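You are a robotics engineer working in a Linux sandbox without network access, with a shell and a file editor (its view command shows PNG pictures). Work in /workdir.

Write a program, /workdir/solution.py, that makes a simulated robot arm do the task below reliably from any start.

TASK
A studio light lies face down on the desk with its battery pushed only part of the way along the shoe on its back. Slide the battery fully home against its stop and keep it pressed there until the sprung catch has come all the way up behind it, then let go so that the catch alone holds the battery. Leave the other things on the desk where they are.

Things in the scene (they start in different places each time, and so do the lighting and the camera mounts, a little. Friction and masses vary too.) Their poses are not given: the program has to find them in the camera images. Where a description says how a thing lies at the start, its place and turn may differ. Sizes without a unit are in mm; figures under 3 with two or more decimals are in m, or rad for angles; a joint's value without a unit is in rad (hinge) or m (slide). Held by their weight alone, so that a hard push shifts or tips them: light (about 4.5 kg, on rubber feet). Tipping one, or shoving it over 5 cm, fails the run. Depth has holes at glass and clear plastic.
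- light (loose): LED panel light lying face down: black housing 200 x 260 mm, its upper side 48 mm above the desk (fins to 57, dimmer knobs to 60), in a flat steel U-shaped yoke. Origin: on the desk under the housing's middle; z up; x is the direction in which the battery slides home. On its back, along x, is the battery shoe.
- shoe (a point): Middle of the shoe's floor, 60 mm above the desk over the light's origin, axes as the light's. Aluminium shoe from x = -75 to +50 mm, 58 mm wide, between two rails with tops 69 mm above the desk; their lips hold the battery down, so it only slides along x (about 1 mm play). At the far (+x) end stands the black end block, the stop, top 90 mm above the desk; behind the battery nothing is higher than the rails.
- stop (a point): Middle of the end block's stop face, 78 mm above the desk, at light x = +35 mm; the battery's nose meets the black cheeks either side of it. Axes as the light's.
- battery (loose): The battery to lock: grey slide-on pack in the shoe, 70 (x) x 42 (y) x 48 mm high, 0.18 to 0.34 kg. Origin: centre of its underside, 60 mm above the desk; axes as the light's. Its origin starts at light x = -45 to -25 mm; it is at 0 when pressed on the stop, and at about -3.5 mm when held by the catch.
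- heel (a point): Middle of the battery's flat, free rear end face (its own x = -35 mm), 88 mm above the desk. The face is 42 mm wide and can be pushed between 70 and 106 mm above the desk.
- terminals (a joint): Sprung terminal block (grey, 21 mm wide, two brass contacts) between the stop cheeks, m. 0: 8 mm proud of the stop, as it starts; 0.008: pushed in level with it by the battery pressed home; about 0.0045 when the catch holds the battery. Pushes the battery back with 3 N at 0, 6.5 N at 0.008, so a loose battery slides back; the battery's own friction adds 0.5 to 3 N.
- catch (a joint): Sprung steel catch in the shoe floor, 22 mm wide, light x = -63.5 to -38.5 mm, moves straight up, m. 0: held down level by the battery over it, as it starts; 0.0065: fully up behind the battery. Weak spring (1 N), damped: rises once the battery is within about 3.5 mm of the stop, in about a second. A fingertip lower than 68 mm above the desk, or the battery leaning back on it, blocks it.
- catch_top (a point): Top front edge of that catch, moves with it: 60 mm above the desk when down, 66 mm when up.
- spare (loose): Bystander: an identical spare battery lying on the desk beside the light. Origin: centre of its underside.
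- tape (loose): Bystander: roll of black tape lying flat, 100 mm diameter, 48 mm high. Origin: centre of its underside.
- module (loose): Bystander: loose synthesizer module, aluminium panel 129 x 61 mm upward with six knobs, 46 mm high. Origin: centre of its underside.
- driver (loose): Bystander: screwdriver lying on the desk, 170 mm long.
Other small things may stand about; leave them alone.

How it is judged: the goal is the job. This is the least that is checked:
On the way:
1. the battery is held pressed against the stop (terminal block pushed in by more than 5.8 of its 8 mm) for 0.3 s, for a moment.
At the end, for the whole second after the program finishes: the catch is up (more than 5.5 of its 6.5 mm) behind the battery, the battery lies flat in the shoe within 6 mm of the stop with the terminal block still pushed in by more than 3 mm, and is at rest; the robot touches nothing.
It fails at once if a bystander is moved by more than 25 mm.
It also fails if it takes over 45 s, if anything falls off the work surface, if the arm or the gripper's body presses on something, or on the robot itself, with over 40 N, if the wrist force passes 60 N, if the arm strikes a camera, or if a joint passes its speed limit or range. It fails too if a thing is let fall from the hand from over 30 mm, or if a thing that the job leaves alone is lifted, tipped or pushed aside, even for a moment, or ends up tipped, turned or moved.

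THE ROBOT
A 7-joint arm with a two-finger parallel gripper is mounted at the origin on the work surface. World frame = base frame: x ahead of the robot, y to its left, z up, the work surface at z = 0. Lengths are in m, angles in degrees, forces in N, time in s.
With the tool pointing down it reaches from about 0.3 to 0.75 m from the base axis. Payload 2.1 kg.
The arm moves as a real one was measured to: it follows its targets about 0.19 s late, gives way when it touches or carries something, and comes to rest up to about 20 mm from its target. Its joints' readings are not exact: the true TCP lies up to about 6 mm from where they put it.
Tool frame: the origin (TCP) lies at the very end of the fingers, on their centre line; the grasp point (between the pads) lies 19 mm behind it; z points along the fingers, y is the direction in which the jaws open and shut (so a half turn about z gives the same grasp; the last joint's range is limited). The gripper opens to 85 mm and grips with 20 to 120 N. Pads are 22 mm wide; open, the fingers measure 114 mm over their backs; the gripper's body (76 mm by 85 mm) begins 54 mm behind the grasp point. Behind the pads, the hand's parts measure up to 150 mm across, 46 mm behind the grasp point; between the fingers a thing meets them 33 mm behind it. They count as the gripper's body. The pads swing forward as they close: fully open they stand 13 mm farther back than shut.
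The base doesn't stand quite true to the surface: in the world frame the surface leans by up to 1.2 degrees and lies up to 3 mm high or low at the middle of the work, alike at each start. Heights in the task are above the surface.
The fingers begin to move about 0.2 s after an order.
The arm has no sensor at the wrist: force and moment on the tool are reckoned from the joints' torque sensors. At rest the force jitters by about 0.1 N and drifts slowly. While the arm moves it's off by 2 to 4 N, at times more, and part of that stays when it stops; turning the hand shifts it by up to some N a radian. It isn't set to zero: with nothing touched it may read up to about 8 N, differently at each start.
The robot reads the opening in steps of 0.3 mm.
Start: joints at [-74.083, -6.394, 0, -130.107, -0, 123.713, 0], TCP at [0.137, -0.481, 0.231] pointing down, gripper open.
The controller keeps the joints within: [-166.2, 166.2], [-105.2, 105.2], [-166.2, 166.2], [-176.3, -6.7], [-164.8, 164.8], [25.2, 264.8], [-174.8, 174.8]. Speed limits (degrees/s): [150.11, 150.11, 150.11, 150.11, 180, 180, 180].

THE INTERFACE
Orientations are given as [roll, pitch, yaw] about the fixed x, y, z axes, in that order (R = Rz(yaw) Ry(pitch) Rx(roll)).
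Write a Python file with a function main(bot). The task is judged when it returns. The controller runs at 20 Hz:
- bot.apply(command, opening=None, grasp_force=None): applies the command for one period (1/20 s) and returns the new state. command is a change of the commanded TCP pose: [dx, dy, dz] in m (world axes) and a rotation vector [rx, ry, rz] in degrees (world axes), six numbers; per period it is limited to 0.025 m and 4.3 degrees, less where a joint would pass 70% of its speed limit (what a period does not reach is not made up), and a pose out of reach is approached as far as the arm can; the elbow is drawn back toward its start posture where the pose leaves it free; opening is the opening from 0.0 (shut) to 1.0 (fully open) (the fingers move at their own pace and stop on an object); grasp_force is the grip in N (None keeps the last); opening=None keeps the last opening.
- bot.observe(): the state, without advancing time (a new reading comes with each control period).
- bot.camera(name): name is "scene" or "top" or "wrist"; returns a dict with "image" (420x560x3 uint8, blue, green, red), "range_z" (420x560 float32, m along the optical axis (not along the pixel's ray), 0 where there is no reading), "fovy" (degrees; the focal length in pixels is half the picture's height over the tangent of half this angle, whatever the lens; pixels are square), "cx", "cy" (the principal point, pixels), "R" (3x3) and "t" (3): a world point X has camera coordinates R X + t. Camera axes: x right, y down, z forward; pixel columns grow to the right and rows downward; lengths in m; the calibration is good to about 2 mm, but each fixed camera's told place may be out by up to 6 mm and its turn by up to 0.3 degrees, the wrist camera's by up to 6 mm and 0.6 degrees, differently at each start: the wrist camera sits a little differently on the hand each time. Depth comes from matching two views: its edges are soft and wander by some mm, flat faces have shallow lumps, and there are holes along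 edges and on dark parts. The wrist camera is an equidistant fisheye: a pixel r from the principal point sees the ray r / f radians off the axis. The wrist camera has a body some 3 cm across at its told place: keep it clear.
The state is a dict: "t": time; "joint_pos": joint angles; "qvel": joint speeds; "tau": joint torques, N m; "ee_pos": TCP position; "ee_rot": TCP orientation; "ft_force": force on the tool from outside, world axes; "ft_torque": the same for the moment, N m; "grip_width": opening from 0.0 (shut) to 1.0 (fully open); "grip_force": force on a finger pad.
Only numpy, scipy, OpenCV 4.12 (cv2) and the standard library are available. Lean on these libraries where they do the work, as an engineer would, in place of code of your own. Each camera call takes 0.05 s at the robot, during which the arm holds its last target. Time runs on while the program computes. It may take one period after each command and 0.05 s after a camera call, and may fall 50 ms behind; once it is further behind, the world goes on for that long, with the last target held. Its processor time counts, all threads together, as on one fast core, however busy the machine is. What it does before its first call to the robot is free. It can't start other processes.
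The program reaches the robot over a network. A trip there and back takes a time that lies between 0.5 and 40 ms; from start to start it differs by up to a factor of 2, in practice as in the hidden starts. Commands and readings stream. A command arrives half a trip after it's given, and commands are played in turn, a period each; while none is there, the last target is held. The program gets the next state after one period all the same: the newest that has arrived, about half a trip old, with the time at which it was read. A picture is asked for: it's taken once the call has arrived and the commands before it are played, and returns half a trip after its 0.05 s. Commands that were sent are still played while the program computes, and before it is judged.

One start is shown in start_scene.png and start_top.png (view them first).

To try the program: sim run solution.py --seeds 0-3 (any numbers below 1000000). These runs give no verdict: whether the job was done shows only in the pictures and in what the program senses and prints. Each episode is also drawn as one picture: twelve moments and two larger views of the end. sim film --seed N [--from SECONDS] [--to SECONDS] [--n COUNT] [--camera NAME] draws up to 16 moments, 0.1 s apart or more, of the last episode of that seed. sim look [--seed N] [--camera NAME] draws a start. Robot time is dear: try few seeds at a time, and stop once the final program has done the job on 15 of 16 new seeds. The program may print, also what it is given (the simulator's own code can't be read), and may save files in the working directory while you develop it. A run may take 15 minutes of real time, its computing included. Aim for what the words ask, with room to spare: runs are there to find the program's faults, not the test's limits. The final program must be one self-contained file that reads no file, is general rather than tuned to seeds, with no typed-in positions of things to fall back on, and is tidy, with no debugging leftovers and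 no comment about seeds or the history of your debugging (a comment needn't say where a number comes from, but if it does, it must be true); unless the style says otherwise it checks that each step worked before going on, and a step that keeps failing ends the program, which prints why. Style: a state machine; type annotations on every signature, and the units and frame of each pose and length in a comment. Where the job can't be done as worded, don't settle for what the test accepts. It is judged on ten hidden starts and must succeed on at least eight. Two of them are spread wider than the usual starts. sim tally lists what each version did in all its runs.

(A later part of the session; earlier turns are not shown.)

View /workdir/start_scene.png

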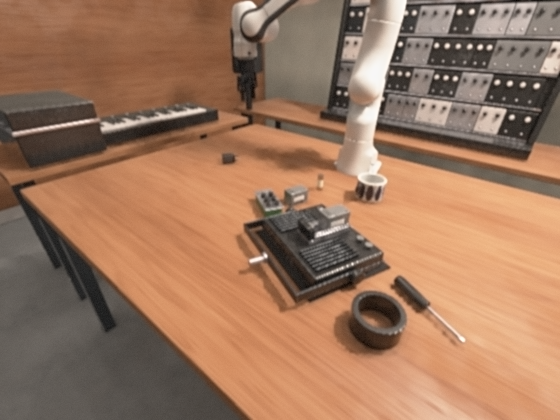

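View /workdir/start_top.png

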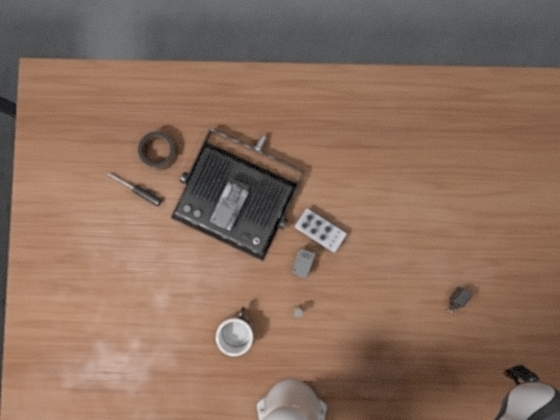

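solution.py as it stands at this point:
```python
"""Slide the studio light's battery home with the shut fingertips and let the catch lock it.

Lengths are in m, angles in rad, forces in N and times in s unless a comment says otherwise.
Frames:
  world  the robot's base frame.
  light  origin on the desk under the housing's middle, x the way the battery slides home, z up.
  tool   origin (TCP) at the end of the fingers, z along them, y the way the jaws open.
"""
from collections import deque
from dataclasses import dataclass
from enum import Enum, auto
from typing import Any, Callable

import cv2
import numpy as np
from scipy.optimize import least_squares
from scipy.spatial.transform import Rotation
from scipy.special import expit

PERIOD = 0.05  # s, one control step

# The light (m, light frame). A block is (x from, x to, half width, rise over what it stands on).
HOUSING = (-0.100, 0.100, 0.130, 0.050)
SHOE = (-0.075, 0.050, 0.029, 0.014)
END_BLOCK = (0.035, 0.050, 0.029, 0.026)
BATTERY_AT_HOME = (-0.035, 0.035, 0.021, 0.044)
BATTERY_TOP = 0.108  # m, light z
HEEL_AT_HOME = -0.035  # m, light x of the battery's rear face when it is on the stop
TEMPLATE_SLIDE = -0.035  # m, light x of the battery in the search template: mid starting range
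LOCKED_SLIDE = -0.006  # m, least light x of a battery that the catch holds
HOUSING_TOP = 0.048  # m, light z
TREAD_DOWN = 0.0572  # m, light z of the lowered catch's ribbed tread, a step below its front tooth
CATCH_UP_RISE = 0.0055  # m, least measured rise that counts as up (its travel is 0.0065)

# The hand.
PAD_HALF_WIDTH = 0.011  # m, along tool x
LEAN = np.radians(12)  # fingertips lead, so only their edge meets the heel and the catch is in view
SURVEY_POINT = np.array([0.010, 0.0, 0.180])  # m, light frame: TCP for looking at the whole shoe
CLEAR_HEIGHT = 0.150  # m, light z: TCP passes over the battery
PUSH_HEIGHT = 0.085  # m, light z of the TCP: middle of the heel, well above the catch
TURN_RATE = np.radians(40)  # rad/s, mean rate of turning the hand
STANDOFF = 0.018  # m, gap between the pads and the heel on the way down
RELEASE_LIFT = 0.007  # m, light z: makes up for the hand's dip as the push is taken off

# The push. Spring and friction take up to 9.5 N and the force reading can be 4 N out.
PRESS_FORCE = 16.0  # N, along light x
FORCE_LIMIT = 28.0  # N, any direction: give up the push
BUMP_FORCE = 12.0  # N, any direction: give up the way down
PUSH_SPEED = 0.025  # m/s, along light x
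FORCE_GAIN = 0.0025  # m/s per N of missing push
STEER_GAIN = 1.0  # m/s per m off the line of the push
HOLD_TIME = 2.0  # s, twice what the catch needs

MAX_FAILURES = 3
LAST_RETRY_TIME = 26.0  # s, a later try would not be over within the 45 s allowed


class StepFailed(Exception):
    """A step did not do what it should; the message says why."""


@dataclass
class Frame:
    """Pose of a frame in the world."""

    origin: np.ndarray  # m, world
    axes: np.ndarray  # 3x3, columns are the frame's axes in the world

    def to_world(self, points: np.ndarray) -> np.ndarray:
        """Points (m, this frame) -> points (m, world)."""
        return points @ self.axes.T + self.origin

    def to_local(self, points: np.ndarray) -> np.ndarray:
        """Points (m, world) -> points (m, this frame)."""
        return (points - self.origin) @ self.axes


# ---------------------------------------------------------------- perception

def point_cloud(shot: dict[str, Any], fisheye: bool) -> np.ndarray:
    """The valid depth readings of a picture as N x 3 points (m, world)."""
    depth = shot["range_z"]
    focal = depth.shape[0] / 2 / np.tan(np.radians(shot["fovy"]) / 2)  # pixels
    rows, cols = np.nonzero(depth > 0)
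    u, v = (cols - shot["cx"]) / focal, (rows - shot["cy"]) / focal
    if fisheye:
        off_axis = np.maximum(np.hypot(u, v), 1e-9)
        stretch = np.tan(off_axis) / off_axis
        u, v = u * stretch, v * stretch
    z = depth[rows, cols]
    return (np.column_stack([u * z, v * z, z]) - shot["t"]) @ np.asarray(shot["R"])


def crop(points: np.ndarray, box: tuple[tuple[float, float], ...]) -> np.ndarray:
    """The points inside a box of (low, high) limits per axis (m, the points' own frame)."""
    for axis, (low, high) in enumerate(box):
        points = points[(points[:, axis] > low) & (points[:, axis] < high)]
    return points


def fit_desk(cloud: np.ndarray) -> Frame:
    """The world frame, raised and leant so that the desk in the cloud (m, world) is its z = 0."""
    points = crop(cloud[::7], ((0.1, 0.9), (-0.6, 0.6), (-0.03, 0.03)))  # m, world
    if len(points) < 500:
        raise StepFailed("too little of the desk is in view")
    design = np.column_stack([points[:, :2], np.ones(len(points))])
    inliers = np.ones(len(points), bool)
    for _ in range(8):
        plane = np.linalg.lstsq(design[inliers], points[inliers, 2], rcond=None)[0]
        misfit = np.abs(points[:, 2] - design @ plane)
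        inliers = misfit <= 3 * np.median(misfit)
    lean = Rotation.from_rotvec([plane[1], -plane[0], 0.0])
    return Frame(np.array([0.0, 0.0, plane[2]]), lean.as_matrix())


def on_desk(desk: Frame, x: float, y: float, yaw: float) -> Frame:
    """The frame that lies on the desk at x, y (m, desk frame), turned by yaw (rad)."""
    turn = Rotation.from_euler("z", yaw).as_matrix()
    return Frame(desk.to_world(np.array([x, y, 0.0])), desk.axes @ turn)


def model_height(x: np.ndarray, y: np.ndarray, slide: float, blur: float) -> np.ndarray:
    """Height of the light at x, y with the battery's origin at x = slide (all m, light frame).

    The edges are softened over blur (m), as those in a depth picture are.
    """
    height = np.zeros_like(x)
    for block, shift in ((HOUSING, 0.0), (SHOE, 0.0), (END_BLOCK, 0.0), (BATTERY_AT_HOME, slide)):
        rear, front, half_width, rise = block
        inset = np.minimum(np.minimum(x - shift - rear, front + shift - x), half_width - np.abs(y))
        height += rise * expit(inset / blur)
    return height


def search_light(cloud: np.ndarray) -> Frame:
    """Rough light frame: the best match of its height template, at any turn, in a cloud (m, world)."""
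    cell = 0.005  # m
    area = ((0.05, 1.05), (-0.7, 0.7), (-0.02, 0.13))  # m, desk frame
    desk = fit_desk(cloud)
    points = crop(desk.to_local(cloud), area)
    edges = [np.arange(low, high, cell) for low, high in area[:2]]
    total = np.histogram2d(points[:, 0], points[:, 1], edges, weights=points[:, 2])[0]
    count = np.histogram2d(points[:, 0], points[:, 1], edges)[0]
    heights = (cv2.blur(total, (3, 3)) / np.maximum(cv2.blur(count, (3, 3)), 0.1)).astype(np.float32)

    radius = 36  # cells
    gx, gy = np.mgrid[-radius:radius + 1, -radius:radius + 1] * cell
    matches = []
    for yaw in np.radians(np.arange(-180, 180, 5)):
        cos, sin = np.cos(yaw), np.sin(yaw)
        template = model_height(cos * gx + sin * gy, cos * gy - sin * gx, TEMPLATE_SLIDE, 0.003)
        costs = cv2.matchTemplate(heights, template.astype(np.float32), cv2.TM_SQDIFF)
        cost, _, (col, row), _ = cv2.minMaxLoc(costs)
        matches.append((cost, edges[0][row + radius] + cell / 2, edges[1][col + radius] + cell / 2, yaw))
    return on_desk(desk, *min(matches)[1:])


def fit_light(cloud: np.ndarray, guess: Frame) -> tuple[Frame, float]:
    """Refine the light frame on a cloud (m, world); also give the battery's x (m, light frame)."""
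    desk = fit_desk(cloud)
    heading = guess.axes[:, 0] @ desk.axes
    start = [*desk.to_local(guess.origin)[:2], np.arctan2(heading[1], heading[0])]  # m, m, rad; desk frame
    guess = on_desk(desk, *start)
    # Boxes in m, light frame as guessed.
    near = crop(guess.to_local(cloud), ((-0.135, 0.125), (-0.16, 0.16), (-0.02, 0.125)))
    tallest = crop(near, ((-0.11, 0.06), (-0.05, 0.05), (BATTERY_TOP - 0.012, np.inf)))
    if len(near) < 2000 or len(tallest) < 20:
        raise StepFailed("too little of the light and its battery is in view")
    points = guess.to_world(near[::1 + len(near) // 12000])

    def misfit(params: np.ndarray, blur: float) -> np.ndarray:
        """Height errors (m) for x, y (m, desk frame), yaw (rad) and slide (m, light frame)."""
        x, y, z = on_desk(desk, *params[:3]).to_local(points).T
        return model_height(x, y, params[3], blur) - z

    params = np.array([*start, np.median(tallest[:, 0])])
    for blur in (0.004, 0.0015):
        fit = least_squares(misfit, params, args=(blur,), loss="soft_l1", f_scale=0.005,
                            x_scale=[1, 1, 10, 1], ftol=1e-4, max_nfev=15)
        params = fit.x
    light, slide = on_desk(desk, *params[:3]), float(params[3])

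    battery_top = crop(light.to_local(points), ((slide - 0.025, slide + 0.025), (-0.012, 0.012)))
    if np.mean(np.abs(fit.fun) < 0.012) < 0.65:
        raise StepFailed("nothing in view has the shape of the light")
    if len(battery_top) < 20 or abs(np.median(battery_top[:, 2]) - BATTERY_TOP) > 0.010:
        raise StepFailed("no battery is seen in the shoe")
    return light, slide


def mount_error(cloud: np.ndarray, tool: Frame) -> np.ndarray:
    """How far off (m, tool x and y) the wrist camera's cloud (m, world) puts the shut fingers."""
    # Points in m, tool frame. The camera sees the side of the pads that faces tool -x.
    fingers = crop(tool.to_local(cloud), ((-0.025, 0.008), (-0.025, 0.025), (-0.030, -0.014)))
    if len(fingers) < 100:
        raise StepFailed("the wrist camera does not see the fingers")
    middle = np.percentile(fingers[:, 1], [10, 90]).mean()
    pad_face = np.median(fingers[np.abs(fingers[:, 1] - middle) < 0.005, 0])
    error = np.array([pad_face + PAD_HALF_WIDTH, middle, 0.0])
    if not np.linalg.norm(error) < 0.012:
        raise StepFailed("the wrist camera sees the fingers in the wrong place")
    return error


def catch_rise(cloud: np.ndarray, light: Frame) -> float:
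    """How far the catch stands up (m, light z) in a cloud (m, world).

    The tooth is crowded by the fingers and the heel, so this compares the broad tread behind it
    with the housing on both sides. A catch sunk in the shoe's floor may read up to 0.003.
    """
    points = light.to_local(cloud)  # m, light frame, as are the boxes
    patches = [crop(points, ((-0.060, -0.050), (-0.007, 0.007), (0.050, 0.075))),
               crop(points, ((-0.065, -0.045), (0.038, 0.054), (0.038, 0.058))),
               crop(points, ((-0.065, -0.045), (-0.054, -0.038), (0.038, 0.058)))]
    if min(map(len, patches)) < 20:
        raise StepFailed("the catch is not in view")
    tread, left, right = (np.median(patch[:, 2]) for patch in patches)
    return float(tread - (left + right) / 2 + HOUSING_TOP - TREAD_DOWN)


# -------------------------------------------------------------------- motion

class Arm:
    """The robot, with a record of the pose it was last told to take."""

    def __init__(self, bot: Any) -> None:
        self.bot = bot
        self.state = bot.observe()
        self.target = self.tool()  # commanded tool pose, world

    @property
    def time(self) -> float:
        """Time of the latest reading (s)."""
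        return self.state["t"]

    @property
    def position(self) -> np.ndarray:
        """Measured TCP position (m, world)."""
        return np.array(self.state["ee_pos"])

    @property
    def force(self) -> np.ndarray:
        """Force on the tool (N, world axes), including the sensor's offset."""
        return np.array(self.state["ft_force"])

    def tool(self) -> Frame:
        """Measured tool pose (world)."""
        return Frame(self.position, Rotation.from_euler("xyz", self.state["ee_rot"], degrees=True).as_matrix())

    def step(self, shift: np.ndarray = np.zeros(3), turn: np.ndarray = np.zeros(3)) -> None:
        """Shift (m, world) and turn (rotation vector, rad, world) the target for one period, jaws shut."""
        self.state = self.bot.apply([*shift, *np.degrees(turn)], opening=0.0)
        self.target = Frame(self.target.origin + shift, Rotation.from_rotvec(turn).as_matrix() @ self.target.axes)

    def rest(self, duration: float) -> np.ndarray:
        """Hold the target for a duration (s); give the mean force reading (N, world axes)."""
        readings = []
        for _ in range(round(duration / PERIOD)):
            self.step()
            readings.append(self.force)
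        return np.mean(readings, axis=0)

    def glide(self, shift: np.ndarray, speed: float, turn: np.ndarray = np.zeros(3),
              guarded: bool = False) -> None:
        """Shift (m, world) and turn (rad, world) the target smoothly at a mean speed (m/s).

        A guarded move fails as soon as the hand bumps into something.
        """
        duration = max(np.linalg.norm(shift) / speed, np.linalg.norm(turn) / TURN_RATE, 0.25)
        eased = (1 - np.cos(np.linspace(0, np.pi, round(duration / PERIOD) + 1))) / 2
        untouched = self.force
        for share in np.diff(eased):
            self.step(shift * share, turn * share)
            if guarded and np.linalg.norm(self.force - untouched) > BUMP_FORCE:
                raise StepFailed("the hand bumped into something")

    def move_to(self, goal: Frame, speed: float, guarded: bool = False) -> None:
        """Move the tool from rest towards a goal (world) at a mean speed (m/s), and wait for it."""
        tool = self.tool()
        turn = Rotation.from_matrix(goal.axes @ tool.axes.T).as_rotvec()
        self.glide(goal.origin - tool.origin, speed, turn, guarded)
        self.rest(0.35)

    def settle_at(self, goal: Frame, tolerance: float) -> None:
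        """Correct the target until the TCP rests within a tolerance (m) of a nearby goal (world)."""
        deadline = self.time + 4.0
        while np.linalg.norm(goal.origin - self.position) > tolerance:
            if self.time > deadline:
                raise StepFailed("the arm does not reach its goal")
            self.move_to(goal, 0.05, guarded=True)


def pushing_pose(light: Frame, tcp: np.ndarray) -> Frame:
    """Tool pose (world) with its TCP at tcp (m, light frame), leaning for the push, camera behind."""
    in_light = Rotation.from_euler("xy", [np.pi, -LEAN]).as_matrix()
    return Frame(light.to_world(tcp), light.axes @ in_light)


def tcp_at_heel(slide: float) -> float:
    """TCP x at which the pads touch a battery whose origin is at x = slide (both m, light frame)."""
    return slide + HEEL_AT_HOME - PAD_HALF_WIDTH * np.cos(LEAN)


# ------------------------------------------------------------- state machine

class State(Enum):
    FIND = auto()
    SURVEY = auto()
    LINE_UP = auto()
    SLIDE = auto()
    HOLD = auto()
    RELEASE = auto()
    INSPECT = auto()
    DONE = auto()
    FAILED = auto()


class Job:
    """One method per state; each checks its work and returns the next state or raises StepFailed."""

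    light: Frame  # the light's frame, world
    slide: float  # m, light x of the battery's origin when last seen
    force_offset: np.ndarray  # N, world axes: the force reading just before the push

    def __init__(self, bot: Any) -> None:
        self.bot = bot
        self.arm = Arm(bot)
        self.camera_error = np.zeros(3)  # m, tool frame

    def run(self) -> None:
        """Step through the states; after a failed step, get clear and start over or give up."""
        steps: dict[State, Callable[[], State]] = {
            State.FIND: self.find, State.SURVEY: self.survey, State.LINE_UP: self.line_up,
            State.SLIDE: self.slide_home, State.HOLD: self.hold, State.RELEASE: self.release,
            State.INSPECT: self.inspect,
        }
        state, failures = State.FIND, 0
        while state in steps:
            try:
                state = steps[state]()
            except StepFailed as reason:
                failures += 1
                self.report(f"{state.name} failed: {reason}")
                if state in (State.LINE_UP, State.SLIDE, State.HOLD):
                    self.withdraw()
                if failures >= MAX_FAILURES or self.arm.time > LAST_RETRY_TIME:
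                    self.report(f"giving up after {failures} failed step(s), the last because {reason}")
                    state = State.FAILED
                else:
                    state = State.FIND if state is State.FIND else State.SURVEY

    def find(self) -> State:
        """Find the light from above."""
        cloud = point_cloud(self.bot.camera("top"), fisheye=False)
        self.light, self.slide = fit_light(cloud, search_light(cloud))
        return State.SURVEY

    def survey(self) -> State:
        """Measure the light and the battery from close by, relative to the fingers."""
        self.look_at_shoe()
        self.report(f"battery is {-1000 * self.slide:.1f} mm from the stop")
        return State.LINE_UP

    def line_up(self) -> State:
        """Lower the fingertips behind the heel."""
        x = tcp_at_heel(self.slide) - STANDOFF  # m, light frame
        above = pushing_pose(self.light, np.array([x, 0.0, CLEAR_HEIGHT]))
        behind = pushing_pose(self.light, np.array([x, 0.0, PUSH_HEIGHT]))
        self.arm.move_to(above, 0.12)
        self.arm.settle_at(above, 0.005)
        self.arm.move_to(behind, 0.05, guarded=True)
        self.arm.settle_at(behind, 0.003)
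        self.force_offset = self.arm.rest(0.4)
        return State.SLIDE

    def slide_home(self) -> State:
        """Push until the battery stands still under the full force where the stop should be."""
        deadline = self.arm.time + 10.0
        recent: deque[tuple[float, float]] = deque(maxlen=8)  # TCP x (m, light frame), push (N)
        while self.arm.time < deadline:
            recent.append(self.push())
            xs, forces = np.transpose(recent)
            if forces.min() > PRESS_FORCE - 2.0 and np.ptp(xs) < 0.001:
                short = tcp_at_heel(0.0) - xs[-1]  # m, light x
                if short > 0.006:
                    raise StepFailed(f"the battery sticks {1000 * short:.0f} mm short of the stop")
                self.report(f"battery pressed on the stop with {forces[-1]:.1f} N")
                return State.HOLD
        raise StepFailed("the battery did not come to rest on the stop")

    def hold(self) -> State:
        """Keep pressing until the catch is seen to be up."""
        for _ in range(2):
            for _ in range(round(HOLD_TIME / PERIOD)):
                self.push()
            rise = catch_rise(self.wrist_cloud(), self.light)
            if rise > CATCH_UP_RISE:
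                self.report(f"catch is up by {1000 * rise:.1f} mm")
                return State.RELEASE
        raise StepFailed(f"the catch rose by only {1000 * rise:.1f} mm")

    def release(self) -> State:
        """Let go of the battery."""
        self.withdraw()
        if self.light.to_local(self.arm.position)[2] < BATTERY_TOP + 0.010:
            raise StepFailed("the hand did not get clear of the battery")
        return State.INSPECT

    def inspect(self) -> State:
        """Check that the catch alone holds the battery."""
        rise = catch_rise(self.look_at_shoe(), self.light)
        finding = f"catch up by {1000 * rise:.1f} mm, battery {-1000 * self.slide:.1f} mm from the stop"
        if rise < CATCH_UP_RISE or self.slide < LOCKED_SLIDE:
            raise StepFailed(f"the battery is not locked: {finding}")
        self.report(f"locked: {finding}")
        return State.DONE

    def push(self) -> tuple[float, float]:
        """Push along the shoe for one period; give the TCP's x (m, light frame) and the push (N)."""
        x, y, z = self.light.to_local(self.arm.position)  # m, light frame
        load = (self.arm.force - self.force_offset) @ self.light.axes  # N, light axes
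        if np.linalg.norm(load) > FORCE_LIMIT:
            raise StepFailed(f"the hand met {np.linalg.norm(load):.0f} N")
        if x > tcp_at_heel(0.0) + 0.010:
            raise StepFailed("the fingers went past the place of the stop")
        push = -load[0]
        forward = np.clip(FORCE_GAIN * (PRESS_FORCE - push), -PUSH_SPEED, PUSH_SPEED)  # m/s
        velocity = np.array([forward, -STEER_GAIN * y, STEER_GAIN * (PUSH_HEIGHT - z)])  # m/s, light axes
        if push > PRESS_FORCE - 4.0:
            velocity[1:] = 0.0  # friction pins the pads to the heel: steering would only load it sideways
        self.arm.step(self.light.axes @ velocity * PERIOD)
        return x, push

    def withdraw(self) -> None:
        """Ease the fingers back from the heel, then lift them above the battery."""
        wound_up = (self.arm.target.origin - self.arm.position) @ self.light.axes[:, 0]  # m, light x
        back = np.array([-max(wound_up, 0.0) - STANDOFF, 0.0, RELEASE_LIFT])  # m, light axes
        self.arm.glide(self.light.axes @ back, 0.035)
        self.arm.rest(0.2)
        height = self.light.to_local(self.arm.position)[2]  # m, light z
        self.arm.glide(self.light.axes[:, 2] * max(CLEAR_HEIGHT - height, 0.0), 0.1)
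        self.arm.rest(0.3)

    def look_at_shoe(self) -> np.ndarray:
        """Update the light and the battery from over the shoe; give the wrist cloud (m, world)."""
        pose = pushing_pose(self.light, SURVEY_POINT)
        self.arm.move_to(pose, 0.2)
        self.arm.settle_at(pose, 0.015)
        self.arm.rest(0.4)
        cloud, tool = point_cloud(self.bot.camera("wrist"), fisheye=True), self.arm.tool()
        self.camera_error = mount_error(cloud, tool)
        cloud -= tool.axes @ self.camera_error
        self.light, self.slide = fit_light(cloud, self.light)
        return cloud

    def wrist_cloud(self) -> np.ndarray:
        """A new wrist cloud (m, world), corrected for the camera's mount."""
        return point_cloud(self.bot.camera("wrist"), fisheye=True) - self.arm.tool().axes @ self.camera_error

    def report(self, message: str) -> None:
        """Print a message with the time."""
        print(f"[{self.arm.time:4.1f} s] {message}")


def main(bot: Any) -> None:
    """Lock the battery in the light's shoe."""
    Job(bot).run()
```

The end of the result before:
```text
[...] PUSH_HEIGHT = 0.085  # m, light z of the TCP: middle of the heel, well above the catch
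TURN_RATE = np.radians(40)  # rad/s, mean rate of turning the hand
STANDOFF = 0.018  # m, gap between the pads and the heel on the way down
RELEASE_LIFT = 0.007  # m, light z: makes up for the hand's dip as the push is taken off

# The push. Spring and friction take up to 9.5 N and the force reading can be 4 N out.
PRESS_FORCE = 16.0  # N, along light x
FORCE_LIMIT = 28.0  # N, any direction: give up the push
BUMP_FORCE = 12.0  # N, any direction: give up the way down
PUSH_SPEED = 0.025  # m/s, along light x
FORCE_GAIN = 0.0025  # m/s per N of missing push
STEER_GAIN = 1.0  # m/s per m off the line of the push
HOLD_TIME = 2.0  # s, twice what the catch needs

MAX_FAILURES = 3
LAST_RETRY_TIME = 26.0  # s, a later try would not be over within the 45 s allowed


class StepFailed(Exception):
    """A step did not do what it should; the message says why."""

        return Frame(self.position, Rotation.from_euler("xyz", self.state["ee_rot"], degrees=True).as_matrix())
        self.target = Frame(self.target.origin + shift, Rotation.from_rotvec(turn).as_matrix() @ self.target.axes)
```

```bash
cd /workdir; python3 - <<'E'
s=open('solution.py').read()
def rep(a,b):
    global s
    assert s.count(a)==1,a
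    s=s.replace(a,b)
rep("""        return Frame(self.position, Rotation.from_euler("xyz", self.state["ee_rot"], degrees=True).as_matrix())
""","""        axes = Rotation.from_euler("xyz", self.state["ee_rot"], degrees=True).as_matrix()
        return Frame(self.position, axes)
""")
rep("""        self.target = Frame(self.target.origin + shift, Rotation.from_rotvec(turn).as_matrix() @ self.target.axes)
""","""        axes = Rotation.from_rotvec(turn).as_matrix() @ self.target.axes
        self.target = Frame(self.target.origin + shift, axes)
""")
rep("  light  origin","  desk   the world frame, raised and leant so that the desk is its z = 0.\n  light  origin")
rep("half width, rise over","half width, mean rise over")
rep("a later try would not be over","a later try might not be over")
open('solution.py','w').write(s)
E
sim run solution.py --seeds 100-105
```

```text
seed 100: ran (20.51 s, 0.18 s of it while the program computed)
  peaks (forces smoothed over 0.04 s; joint_speed as a share of its limit): {'wrist_N': 16.97, 'joint_speed': 0.27}
  printed:
    [ 4.4 s] battery is 24.8 mm from the stop
    [13.2 s] battery pressed on the stop with 15.2 N
    [15.2 s] catch is up by 6.1 mm
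    [19.1 s] locked: catch up by 6.2 mm, battery 2.6 mm from the stop
seed 101: ran (21.32 s, 0.19 s of it while the program computed)
  peaks (forces smoothed over 0.04 s; joint_speed as a share of its limit): {'wrist_N': 17.6, 'joint_speed': 0.32}
  printed:
    [ 4.3 s] battery is 38.4 mm from the stop
    [13.9 s] battery pressed on the stop with 15.2 N
    [15.9 s] catch is up by 6.2 mm
    [19.9 s] locked: catch up by 6.2 mm, battery 3.1 mm from the stop
seed 102: ran (20.11 s, 0.17 s of it while the program computed)
  peaks (forces smoothed over 0.04 s; joint_speed as a share of its limit): {'wrist_N': 17.73, 'joint_speed': 0.27}
  printed:
    [ 4.2 s] battery is 30.4 mm from the stop
    [12.9 s] battery pressed on the stop with 15.5 N
    [14.9 s] catch is up by 6.4 mm
    [18.7 s] locked: catch up by 6.4 mm, battery 2.5 mm from the stop
seed 103: ran (19.47 s, 0.19 s of it while the program computed)
  peaks (forces smoothed over 0.04 s; joint_speed as a share of its limit): {'wrist_N': 15.87, 'joint_speed': 0.2}
  printed:
    [ 3.5 s] battery is 26.7 mm from the stop
    [12.2 s] battery pressed on the stop with 15.1 N
    [14.2 s] catch is up by 6.2 mm
    [18.1 s] locked: catch up by 6.1 mm, battery 2.7 mm from the stop
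seed 104: ran (20.41 s, 0.09 s of it while the program computed)
  peaks (forces smoothed over 0.04 s; joint_speed as a share of its limit): {'wrist_N': 16.42, 'joint_speed': 0.24}
  printed:
    [ 4.1 s] battery is 37.1 mm from the stop
    [13.3 s] battery pressed on the stop with 14.8 N
    [15.3 s] catch is up by 6.7 mm
    [19.0 s] locked: catch up by 6.6 mm, battery 3.0 mm from the stop
seed 105: ran (21.27 s, 0.1 s of it while the program computed)
  peaks (forces smoothed over 0.04 s; joint_speed as a share of its limit): {'wrist_N': 17.42, 'joint_speed': 0.34}
  printed:
    [ 4.7 s] battery is 35.9 mm from the stop
    [14.0 s] battery pressed on the stop with 15.2 N
    [16.0 s] catch is up by 6.2 mm
    [19.9 s] locked: catch up by 6.4 mm, battery 2.8 mm from the stop
seed 100 drawn, picture: /workdir/pics/film_14_100.png
seed 101 drawn, picture: /workdir/pics/film_14_101.png
seed 102 drawn, picture: /workdir/pics/film_14_102.png
seed 103 drawn, picture: /workdir/pics/film_14_103.png
seed 104 drawn, picture: /workdir/pics/film_14_104.png
seed 105 drawn, picture: /workdir/pics/film_14_105.png
6 run
```

```bash
cd /workdir; sim run solution.py --seeds 106-115 | grep -v drawn; sim tally; python3 -c "
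import cv2,numpy as np,glob
im=[cv2.imread(glob.glob(f'pics/film_*_{i}.png')[0]) for i in range(100,116)]
t=[np.vstack([cv2.resize(i[775:975,200:400],(440,440),interpolation=cv2.INTER_CUBIC)]) for i in im]
cv2.imwrite('pics/m.png',np.vstack([np.hstack(t[i:i+4]) for i in range(0,16,4)]))
t=[cv2.resize(np.vstack([i[60:210,20:300],i[510:660,920:1200]]),None,fx=1.6,fy=1.6) for i in im]
cv2.imwrite('pics/m2.png',np.vstack([np.hstack(t[i:i+4]) for i in range(0,16,4)]))"
```

View /workdir/pics/m.png

View /workdir/pics/m2.png

```text
seed 106: ran (20.82 s, 0.19 s of it while the program computed)
  peaks (forces smoothed over 0.04 s; joint_speed as a share of its limit): {'wrist_N': 21.48, 'joint_speed': 0.35}
  printed:
    [ 4.1 s] battery is 25.0 mm from the stop
    [13.3 s] battery pressed on the stop with 14.5 N
    [15.3 s] catch is up by 6.4 mm
    [19.4 s] locked: catch up by 6.4 mm, battery 3.3 mm from the stop
seed 107: ran (20.72 s, 0.18 s of it while the program computed)
  peaks (forces smoothed over 0.04 s; joint_speed as a share of its limit): {'wrist_N': 17.01, 'joint_speed': 0.32}
  printed:
    [ 4.2 s] battery is 34.1 mm from the stop
    [13.4 s] battery pressed on the stop with 14.6 N
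    [15.4 s] catch is up by 6.6 mm
    [19.3 s] locked: catch up by 6.8 mm, battery 2.4 mm from the stop
seed 108: ran (21.73 s, 0.19 s of it while the program computed)
  peaks (forces smoothed over 0.04 s; joint_speed as a share of its limit): {'wrist_N': 18.85, 'joint_speed': 0.3}
  printed:
    [ 4.8 s] battery is 39.1 mm from the stop
    [14.3 s] battery pressed on the stop with 14.7 N
    [16.3 s] catch is up by 6.4 mm
    [20.3 s] locked: catch up by 6.5 mm, battery 2.7 mm from the stop
seed 109: ran (20.98 s, 0.18 s of it while the program computed)
  peaks (forces smoothed over 0.04 s; joint_speed as a share of its limit): {'wrist_N': 17.83, 'joint_speed': 0.24}
  printed:
    [ 4.7 s] battery is 31.9 mm from the stop
    [13.7 s] battery pressed on the stop with 14.9 N
    [15.7 s] catch is up by 6.2 mm
    [19.6 s] locked: catch up by 6.7 mm, battery 3.0 mm from the stop
seed 110: ran (21.44 s, 0.16 s of it while the program computed)
  peaks (forces smoothed over 0.04 s; joint_speed as a share of its limit): {'wrist_N': 18.3, 'joint_speed': 0.33}
  printed:
    [ 4.5 s] battery is 39.0 mm from the stop
    [14.1 s] battery pressed on the stop with 15.0 N
    [16.1 s] catch is up by 6.4 mm
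    [20.0 s] locked: catch up by 6.7 mm, battery 3.4 mm from the stop
seed 111: ran (19.07 s, 0.16 s of it while the program computed)
  peaks (forces smoothed over 0.04 s; joint_speed as a share of its limit): {'wrist_N': 17.4, 'joint_speed': 0.24}
  printed:
    [ 3.2 s] battery is 28.8 mm from the stop
    [11.9 s] battery pressed on the stop with 15.6 N
    [13.9 s] catch is up by 6.3 mm
    [17.7 s] locked: catch up by 6.6 mm, battery 2.9 mm from the stop
seed 112: ran (21.52 s, 0.15 s of it while the program computed)
  peaks (forces smoothed over 0.04 s; joint_speed as a share of its limit): {'wrist_N': 19.42, 'joint_speed': 0.21}
  printed:
    [ 4.3 s] battery is 42.6 mm from the stop
    [14.2 s] battery pressed on the stop with 14.3 N
    [16.2 s] catch is up by 6.2 mm
    [20.1 s] locked: catch up by 6.6 mm, battery 3.1 mm from the stop
seed 113: ran (20.02 s, 0.17 s of it while the program computed)
  peaks (forces smoothed over 0.04 s; joint_speed as a share of its limit): {'wrist_N': 18.33, 'joint_speed': 0.28}
  printed:
    [ 3.9 s] battery is 34.7 mm from the stop
    [12.7 s] battery pressed on the stop with 14.4 N
    [14.7 s] catch is up by 6.4 mm
    [18.6 s] locked: catch up by 6.3 mm, battery 2.5 mm from the stop
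seed 114: ran (20.37 s, 0.1 s of it while the program computed)
  peaks (forces smoothed over 0.04 s; joint_speed as a share of its limit): {'wrist_N': 18.82, 'joint_speed': 0.27}
  printed:
    [ 3.5 s] battery is 32.2 mm from the stop
    [12.9 s] battery pressed on the stop with 15.3 N
    [14.9 s] catch is up by 6.4 mm
    [19.0 s] locked: catch up by 6.5 mm, battery 2.9 mm from the stop
seed 115: ran (21.49 s, 0.11 s of it while the program computed)
  peaks (forces smoothed over 0.04 s; joint_speed as a share of its limit): {'wrist_N': 18.07, 'joint_speed': 0.3}
  printed:
    [ 4.4 s] battery is 44.3 mm from the stop
    [14.1 s] battery pressed on the stop with 15.3 N
    [16.1 s] catch is up by 6.3 mm
    [20.1 s] locked: catch up by 6.5 mm, battery 3.1 mm from the stop
10 run
version 1, cap.py: 2 runs, on seeds 1-2; peak wrist force 1 N, highest fall 0 mm, largest shift of a thing to be left alone 0 mm
version 2, dev.py: 1 runs, on seeds 1; peak wrist force 17 N, highest fall 0 mm, largest shift of a thing to be left alone 0 mm
version 3, dev.py: 4 runs, on seeds 2-5; peak wrist force 18 N, highest fall 0 mm, largest shift of a thing to be left alone 0 mm
version 4, dev.py: 1 runs, on seeds 6; peak wrist force 19 N, highest fall 0 mm, largest shift of a thing to be left alone 0 mm
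version 5, solution.py as it stands: 16 runs, on seeds 100-115; peak wrist force 22 N, highest fall 0 mm, largest shift of a thing to be left alone 0 mm
```

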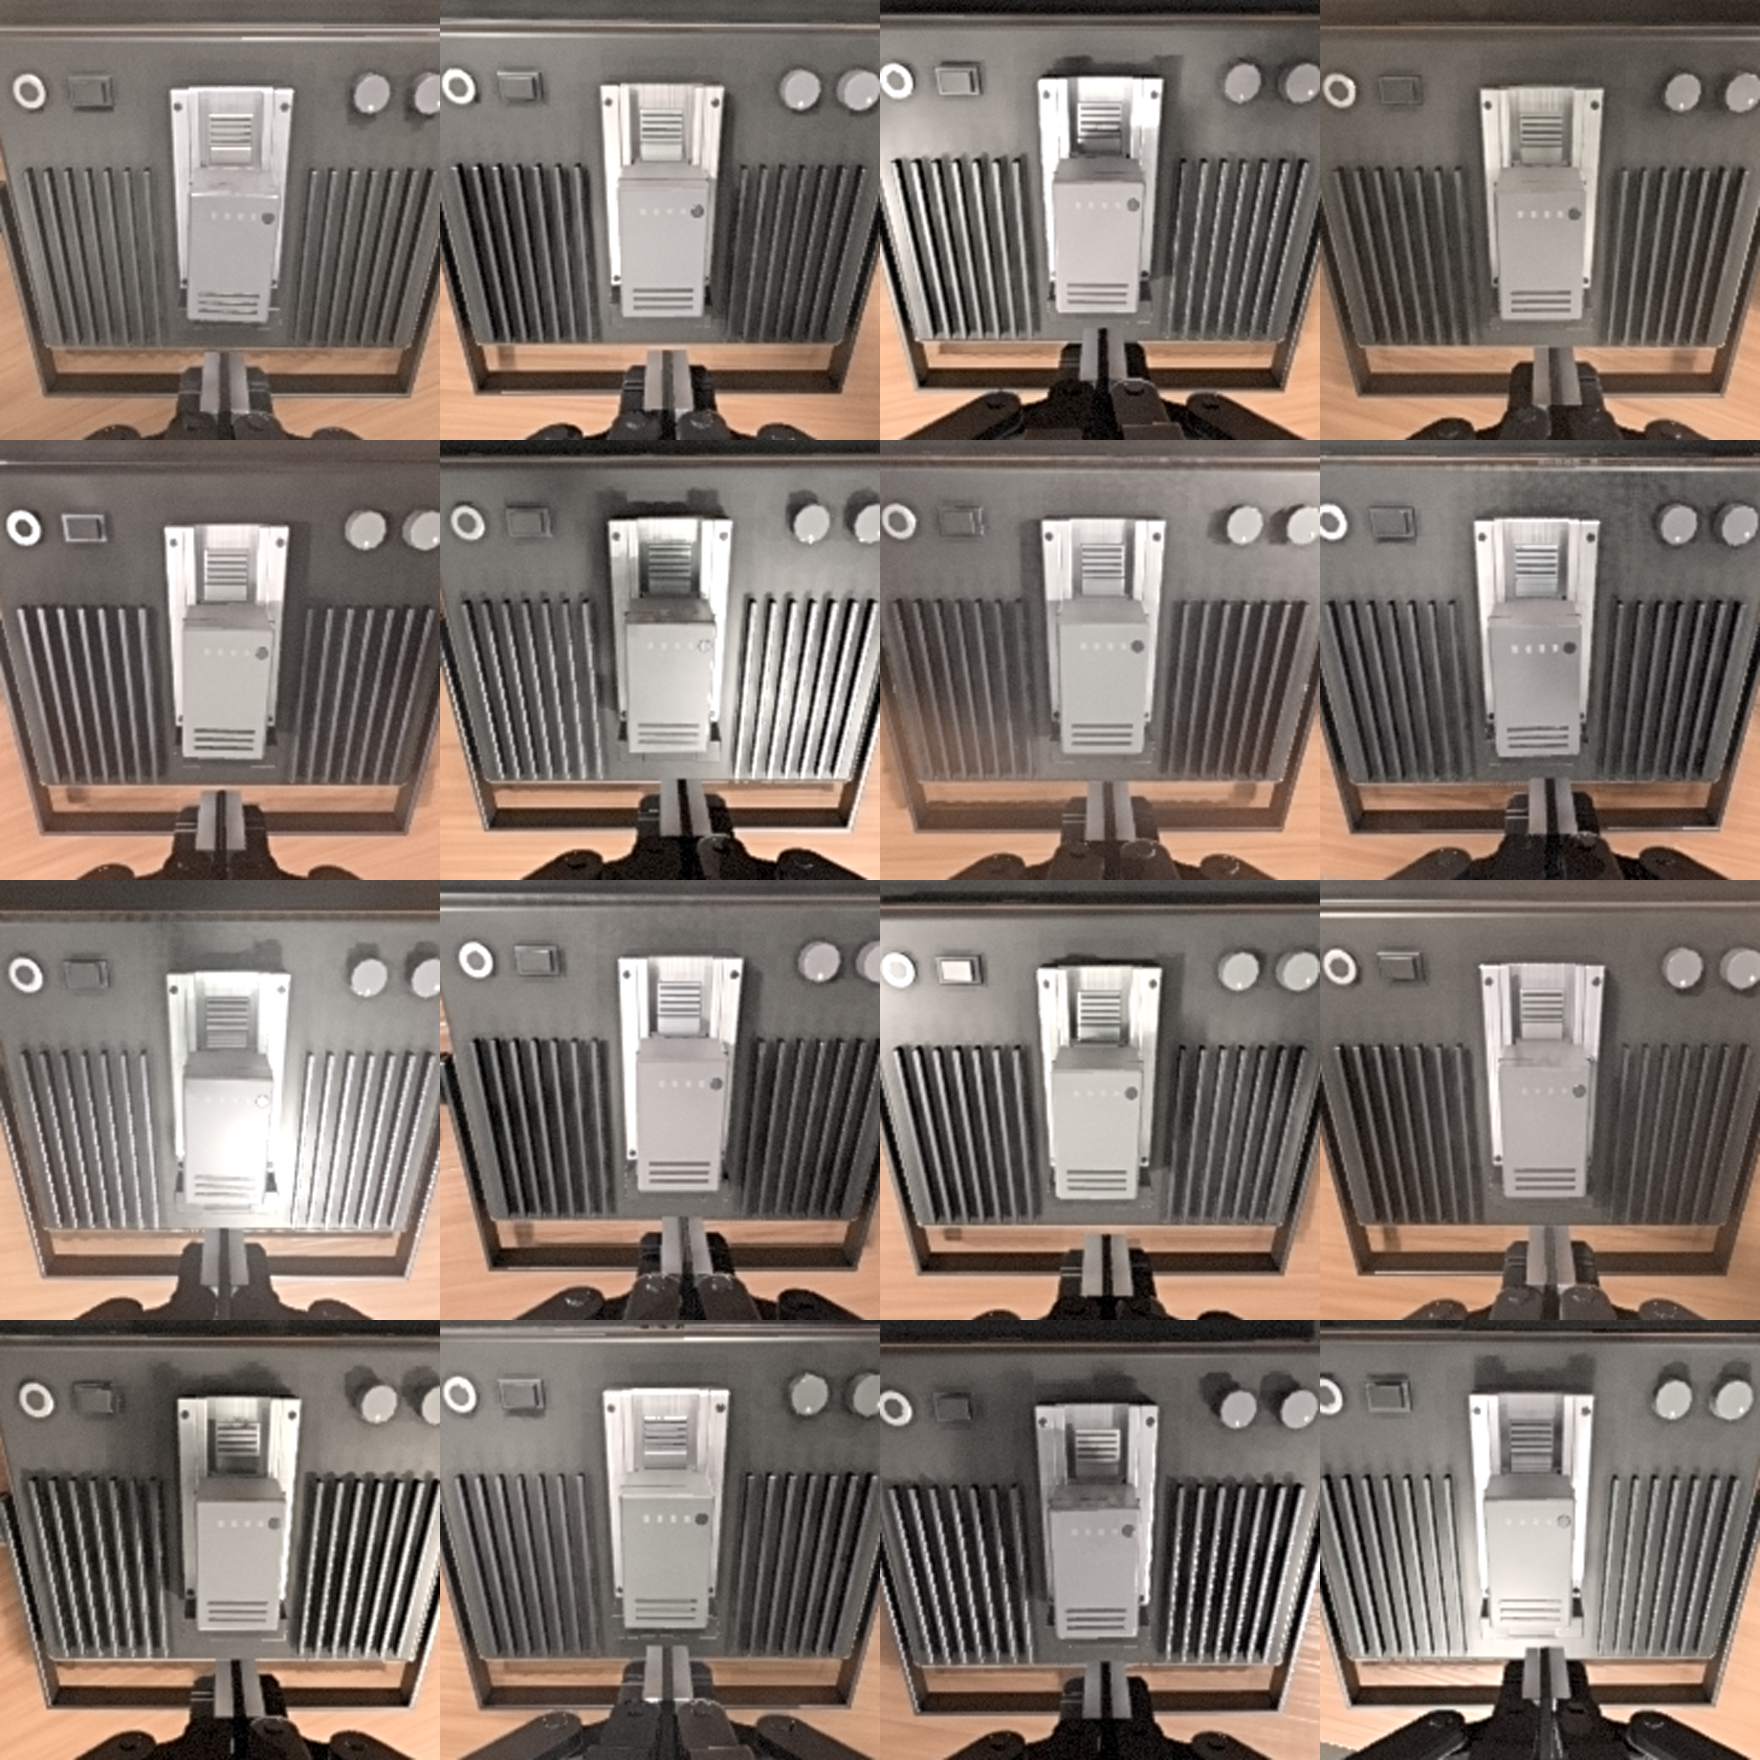

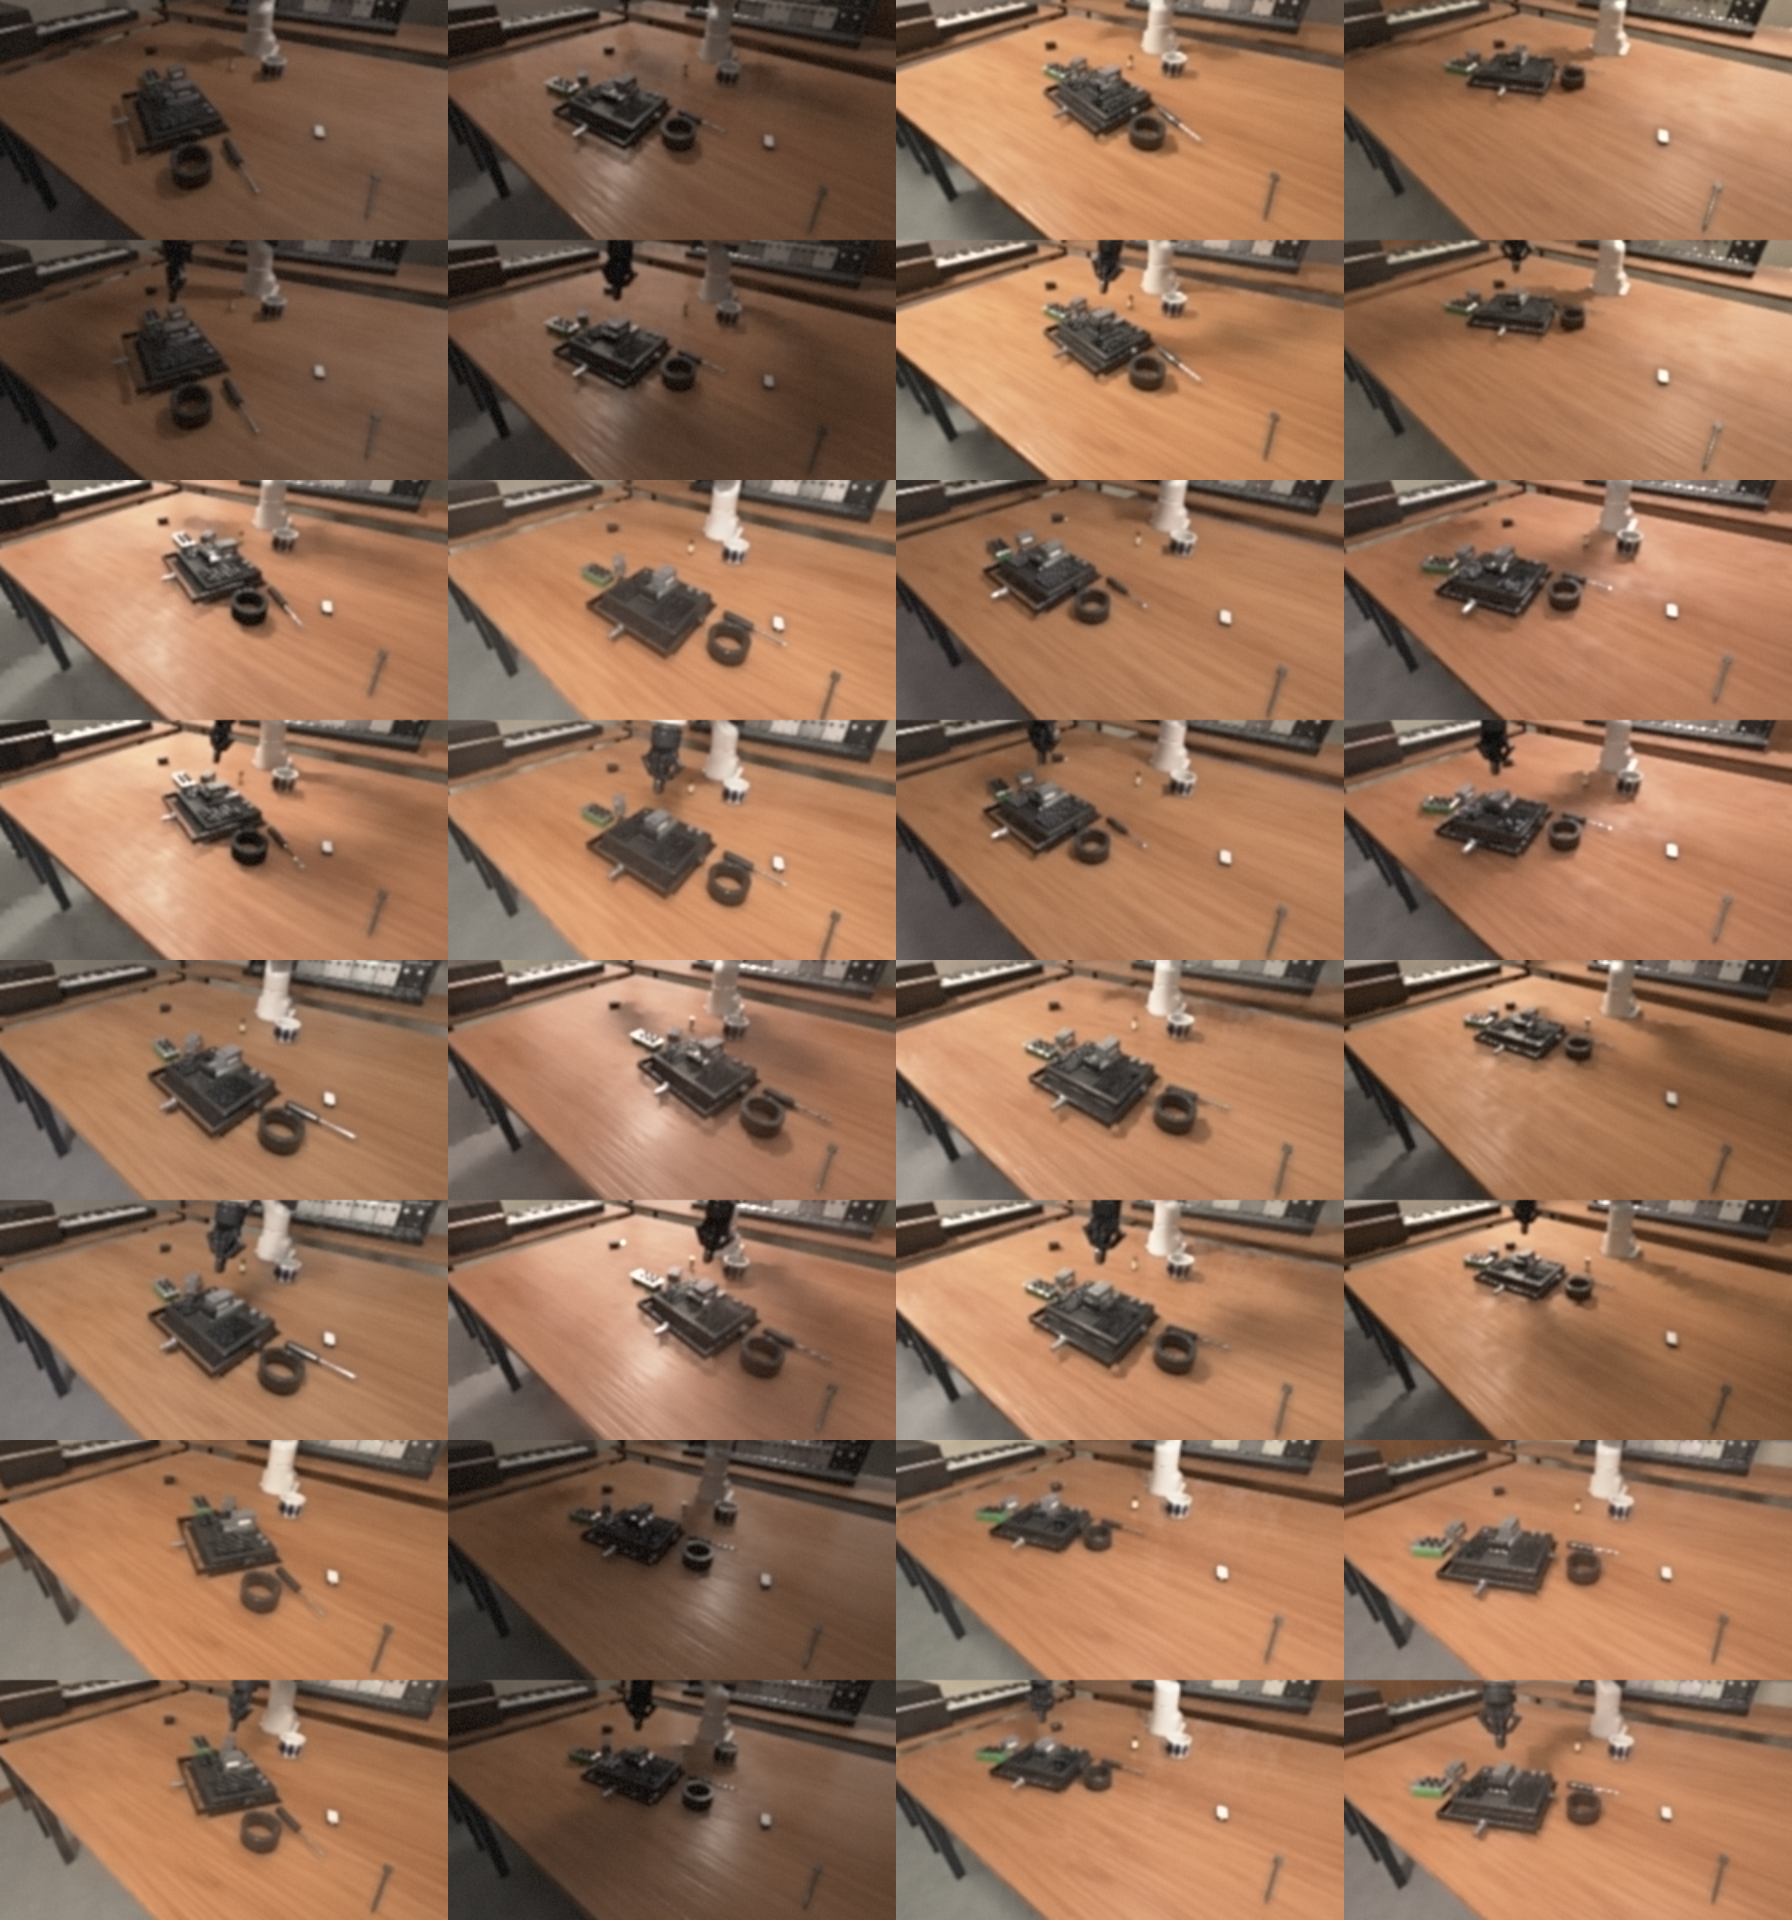

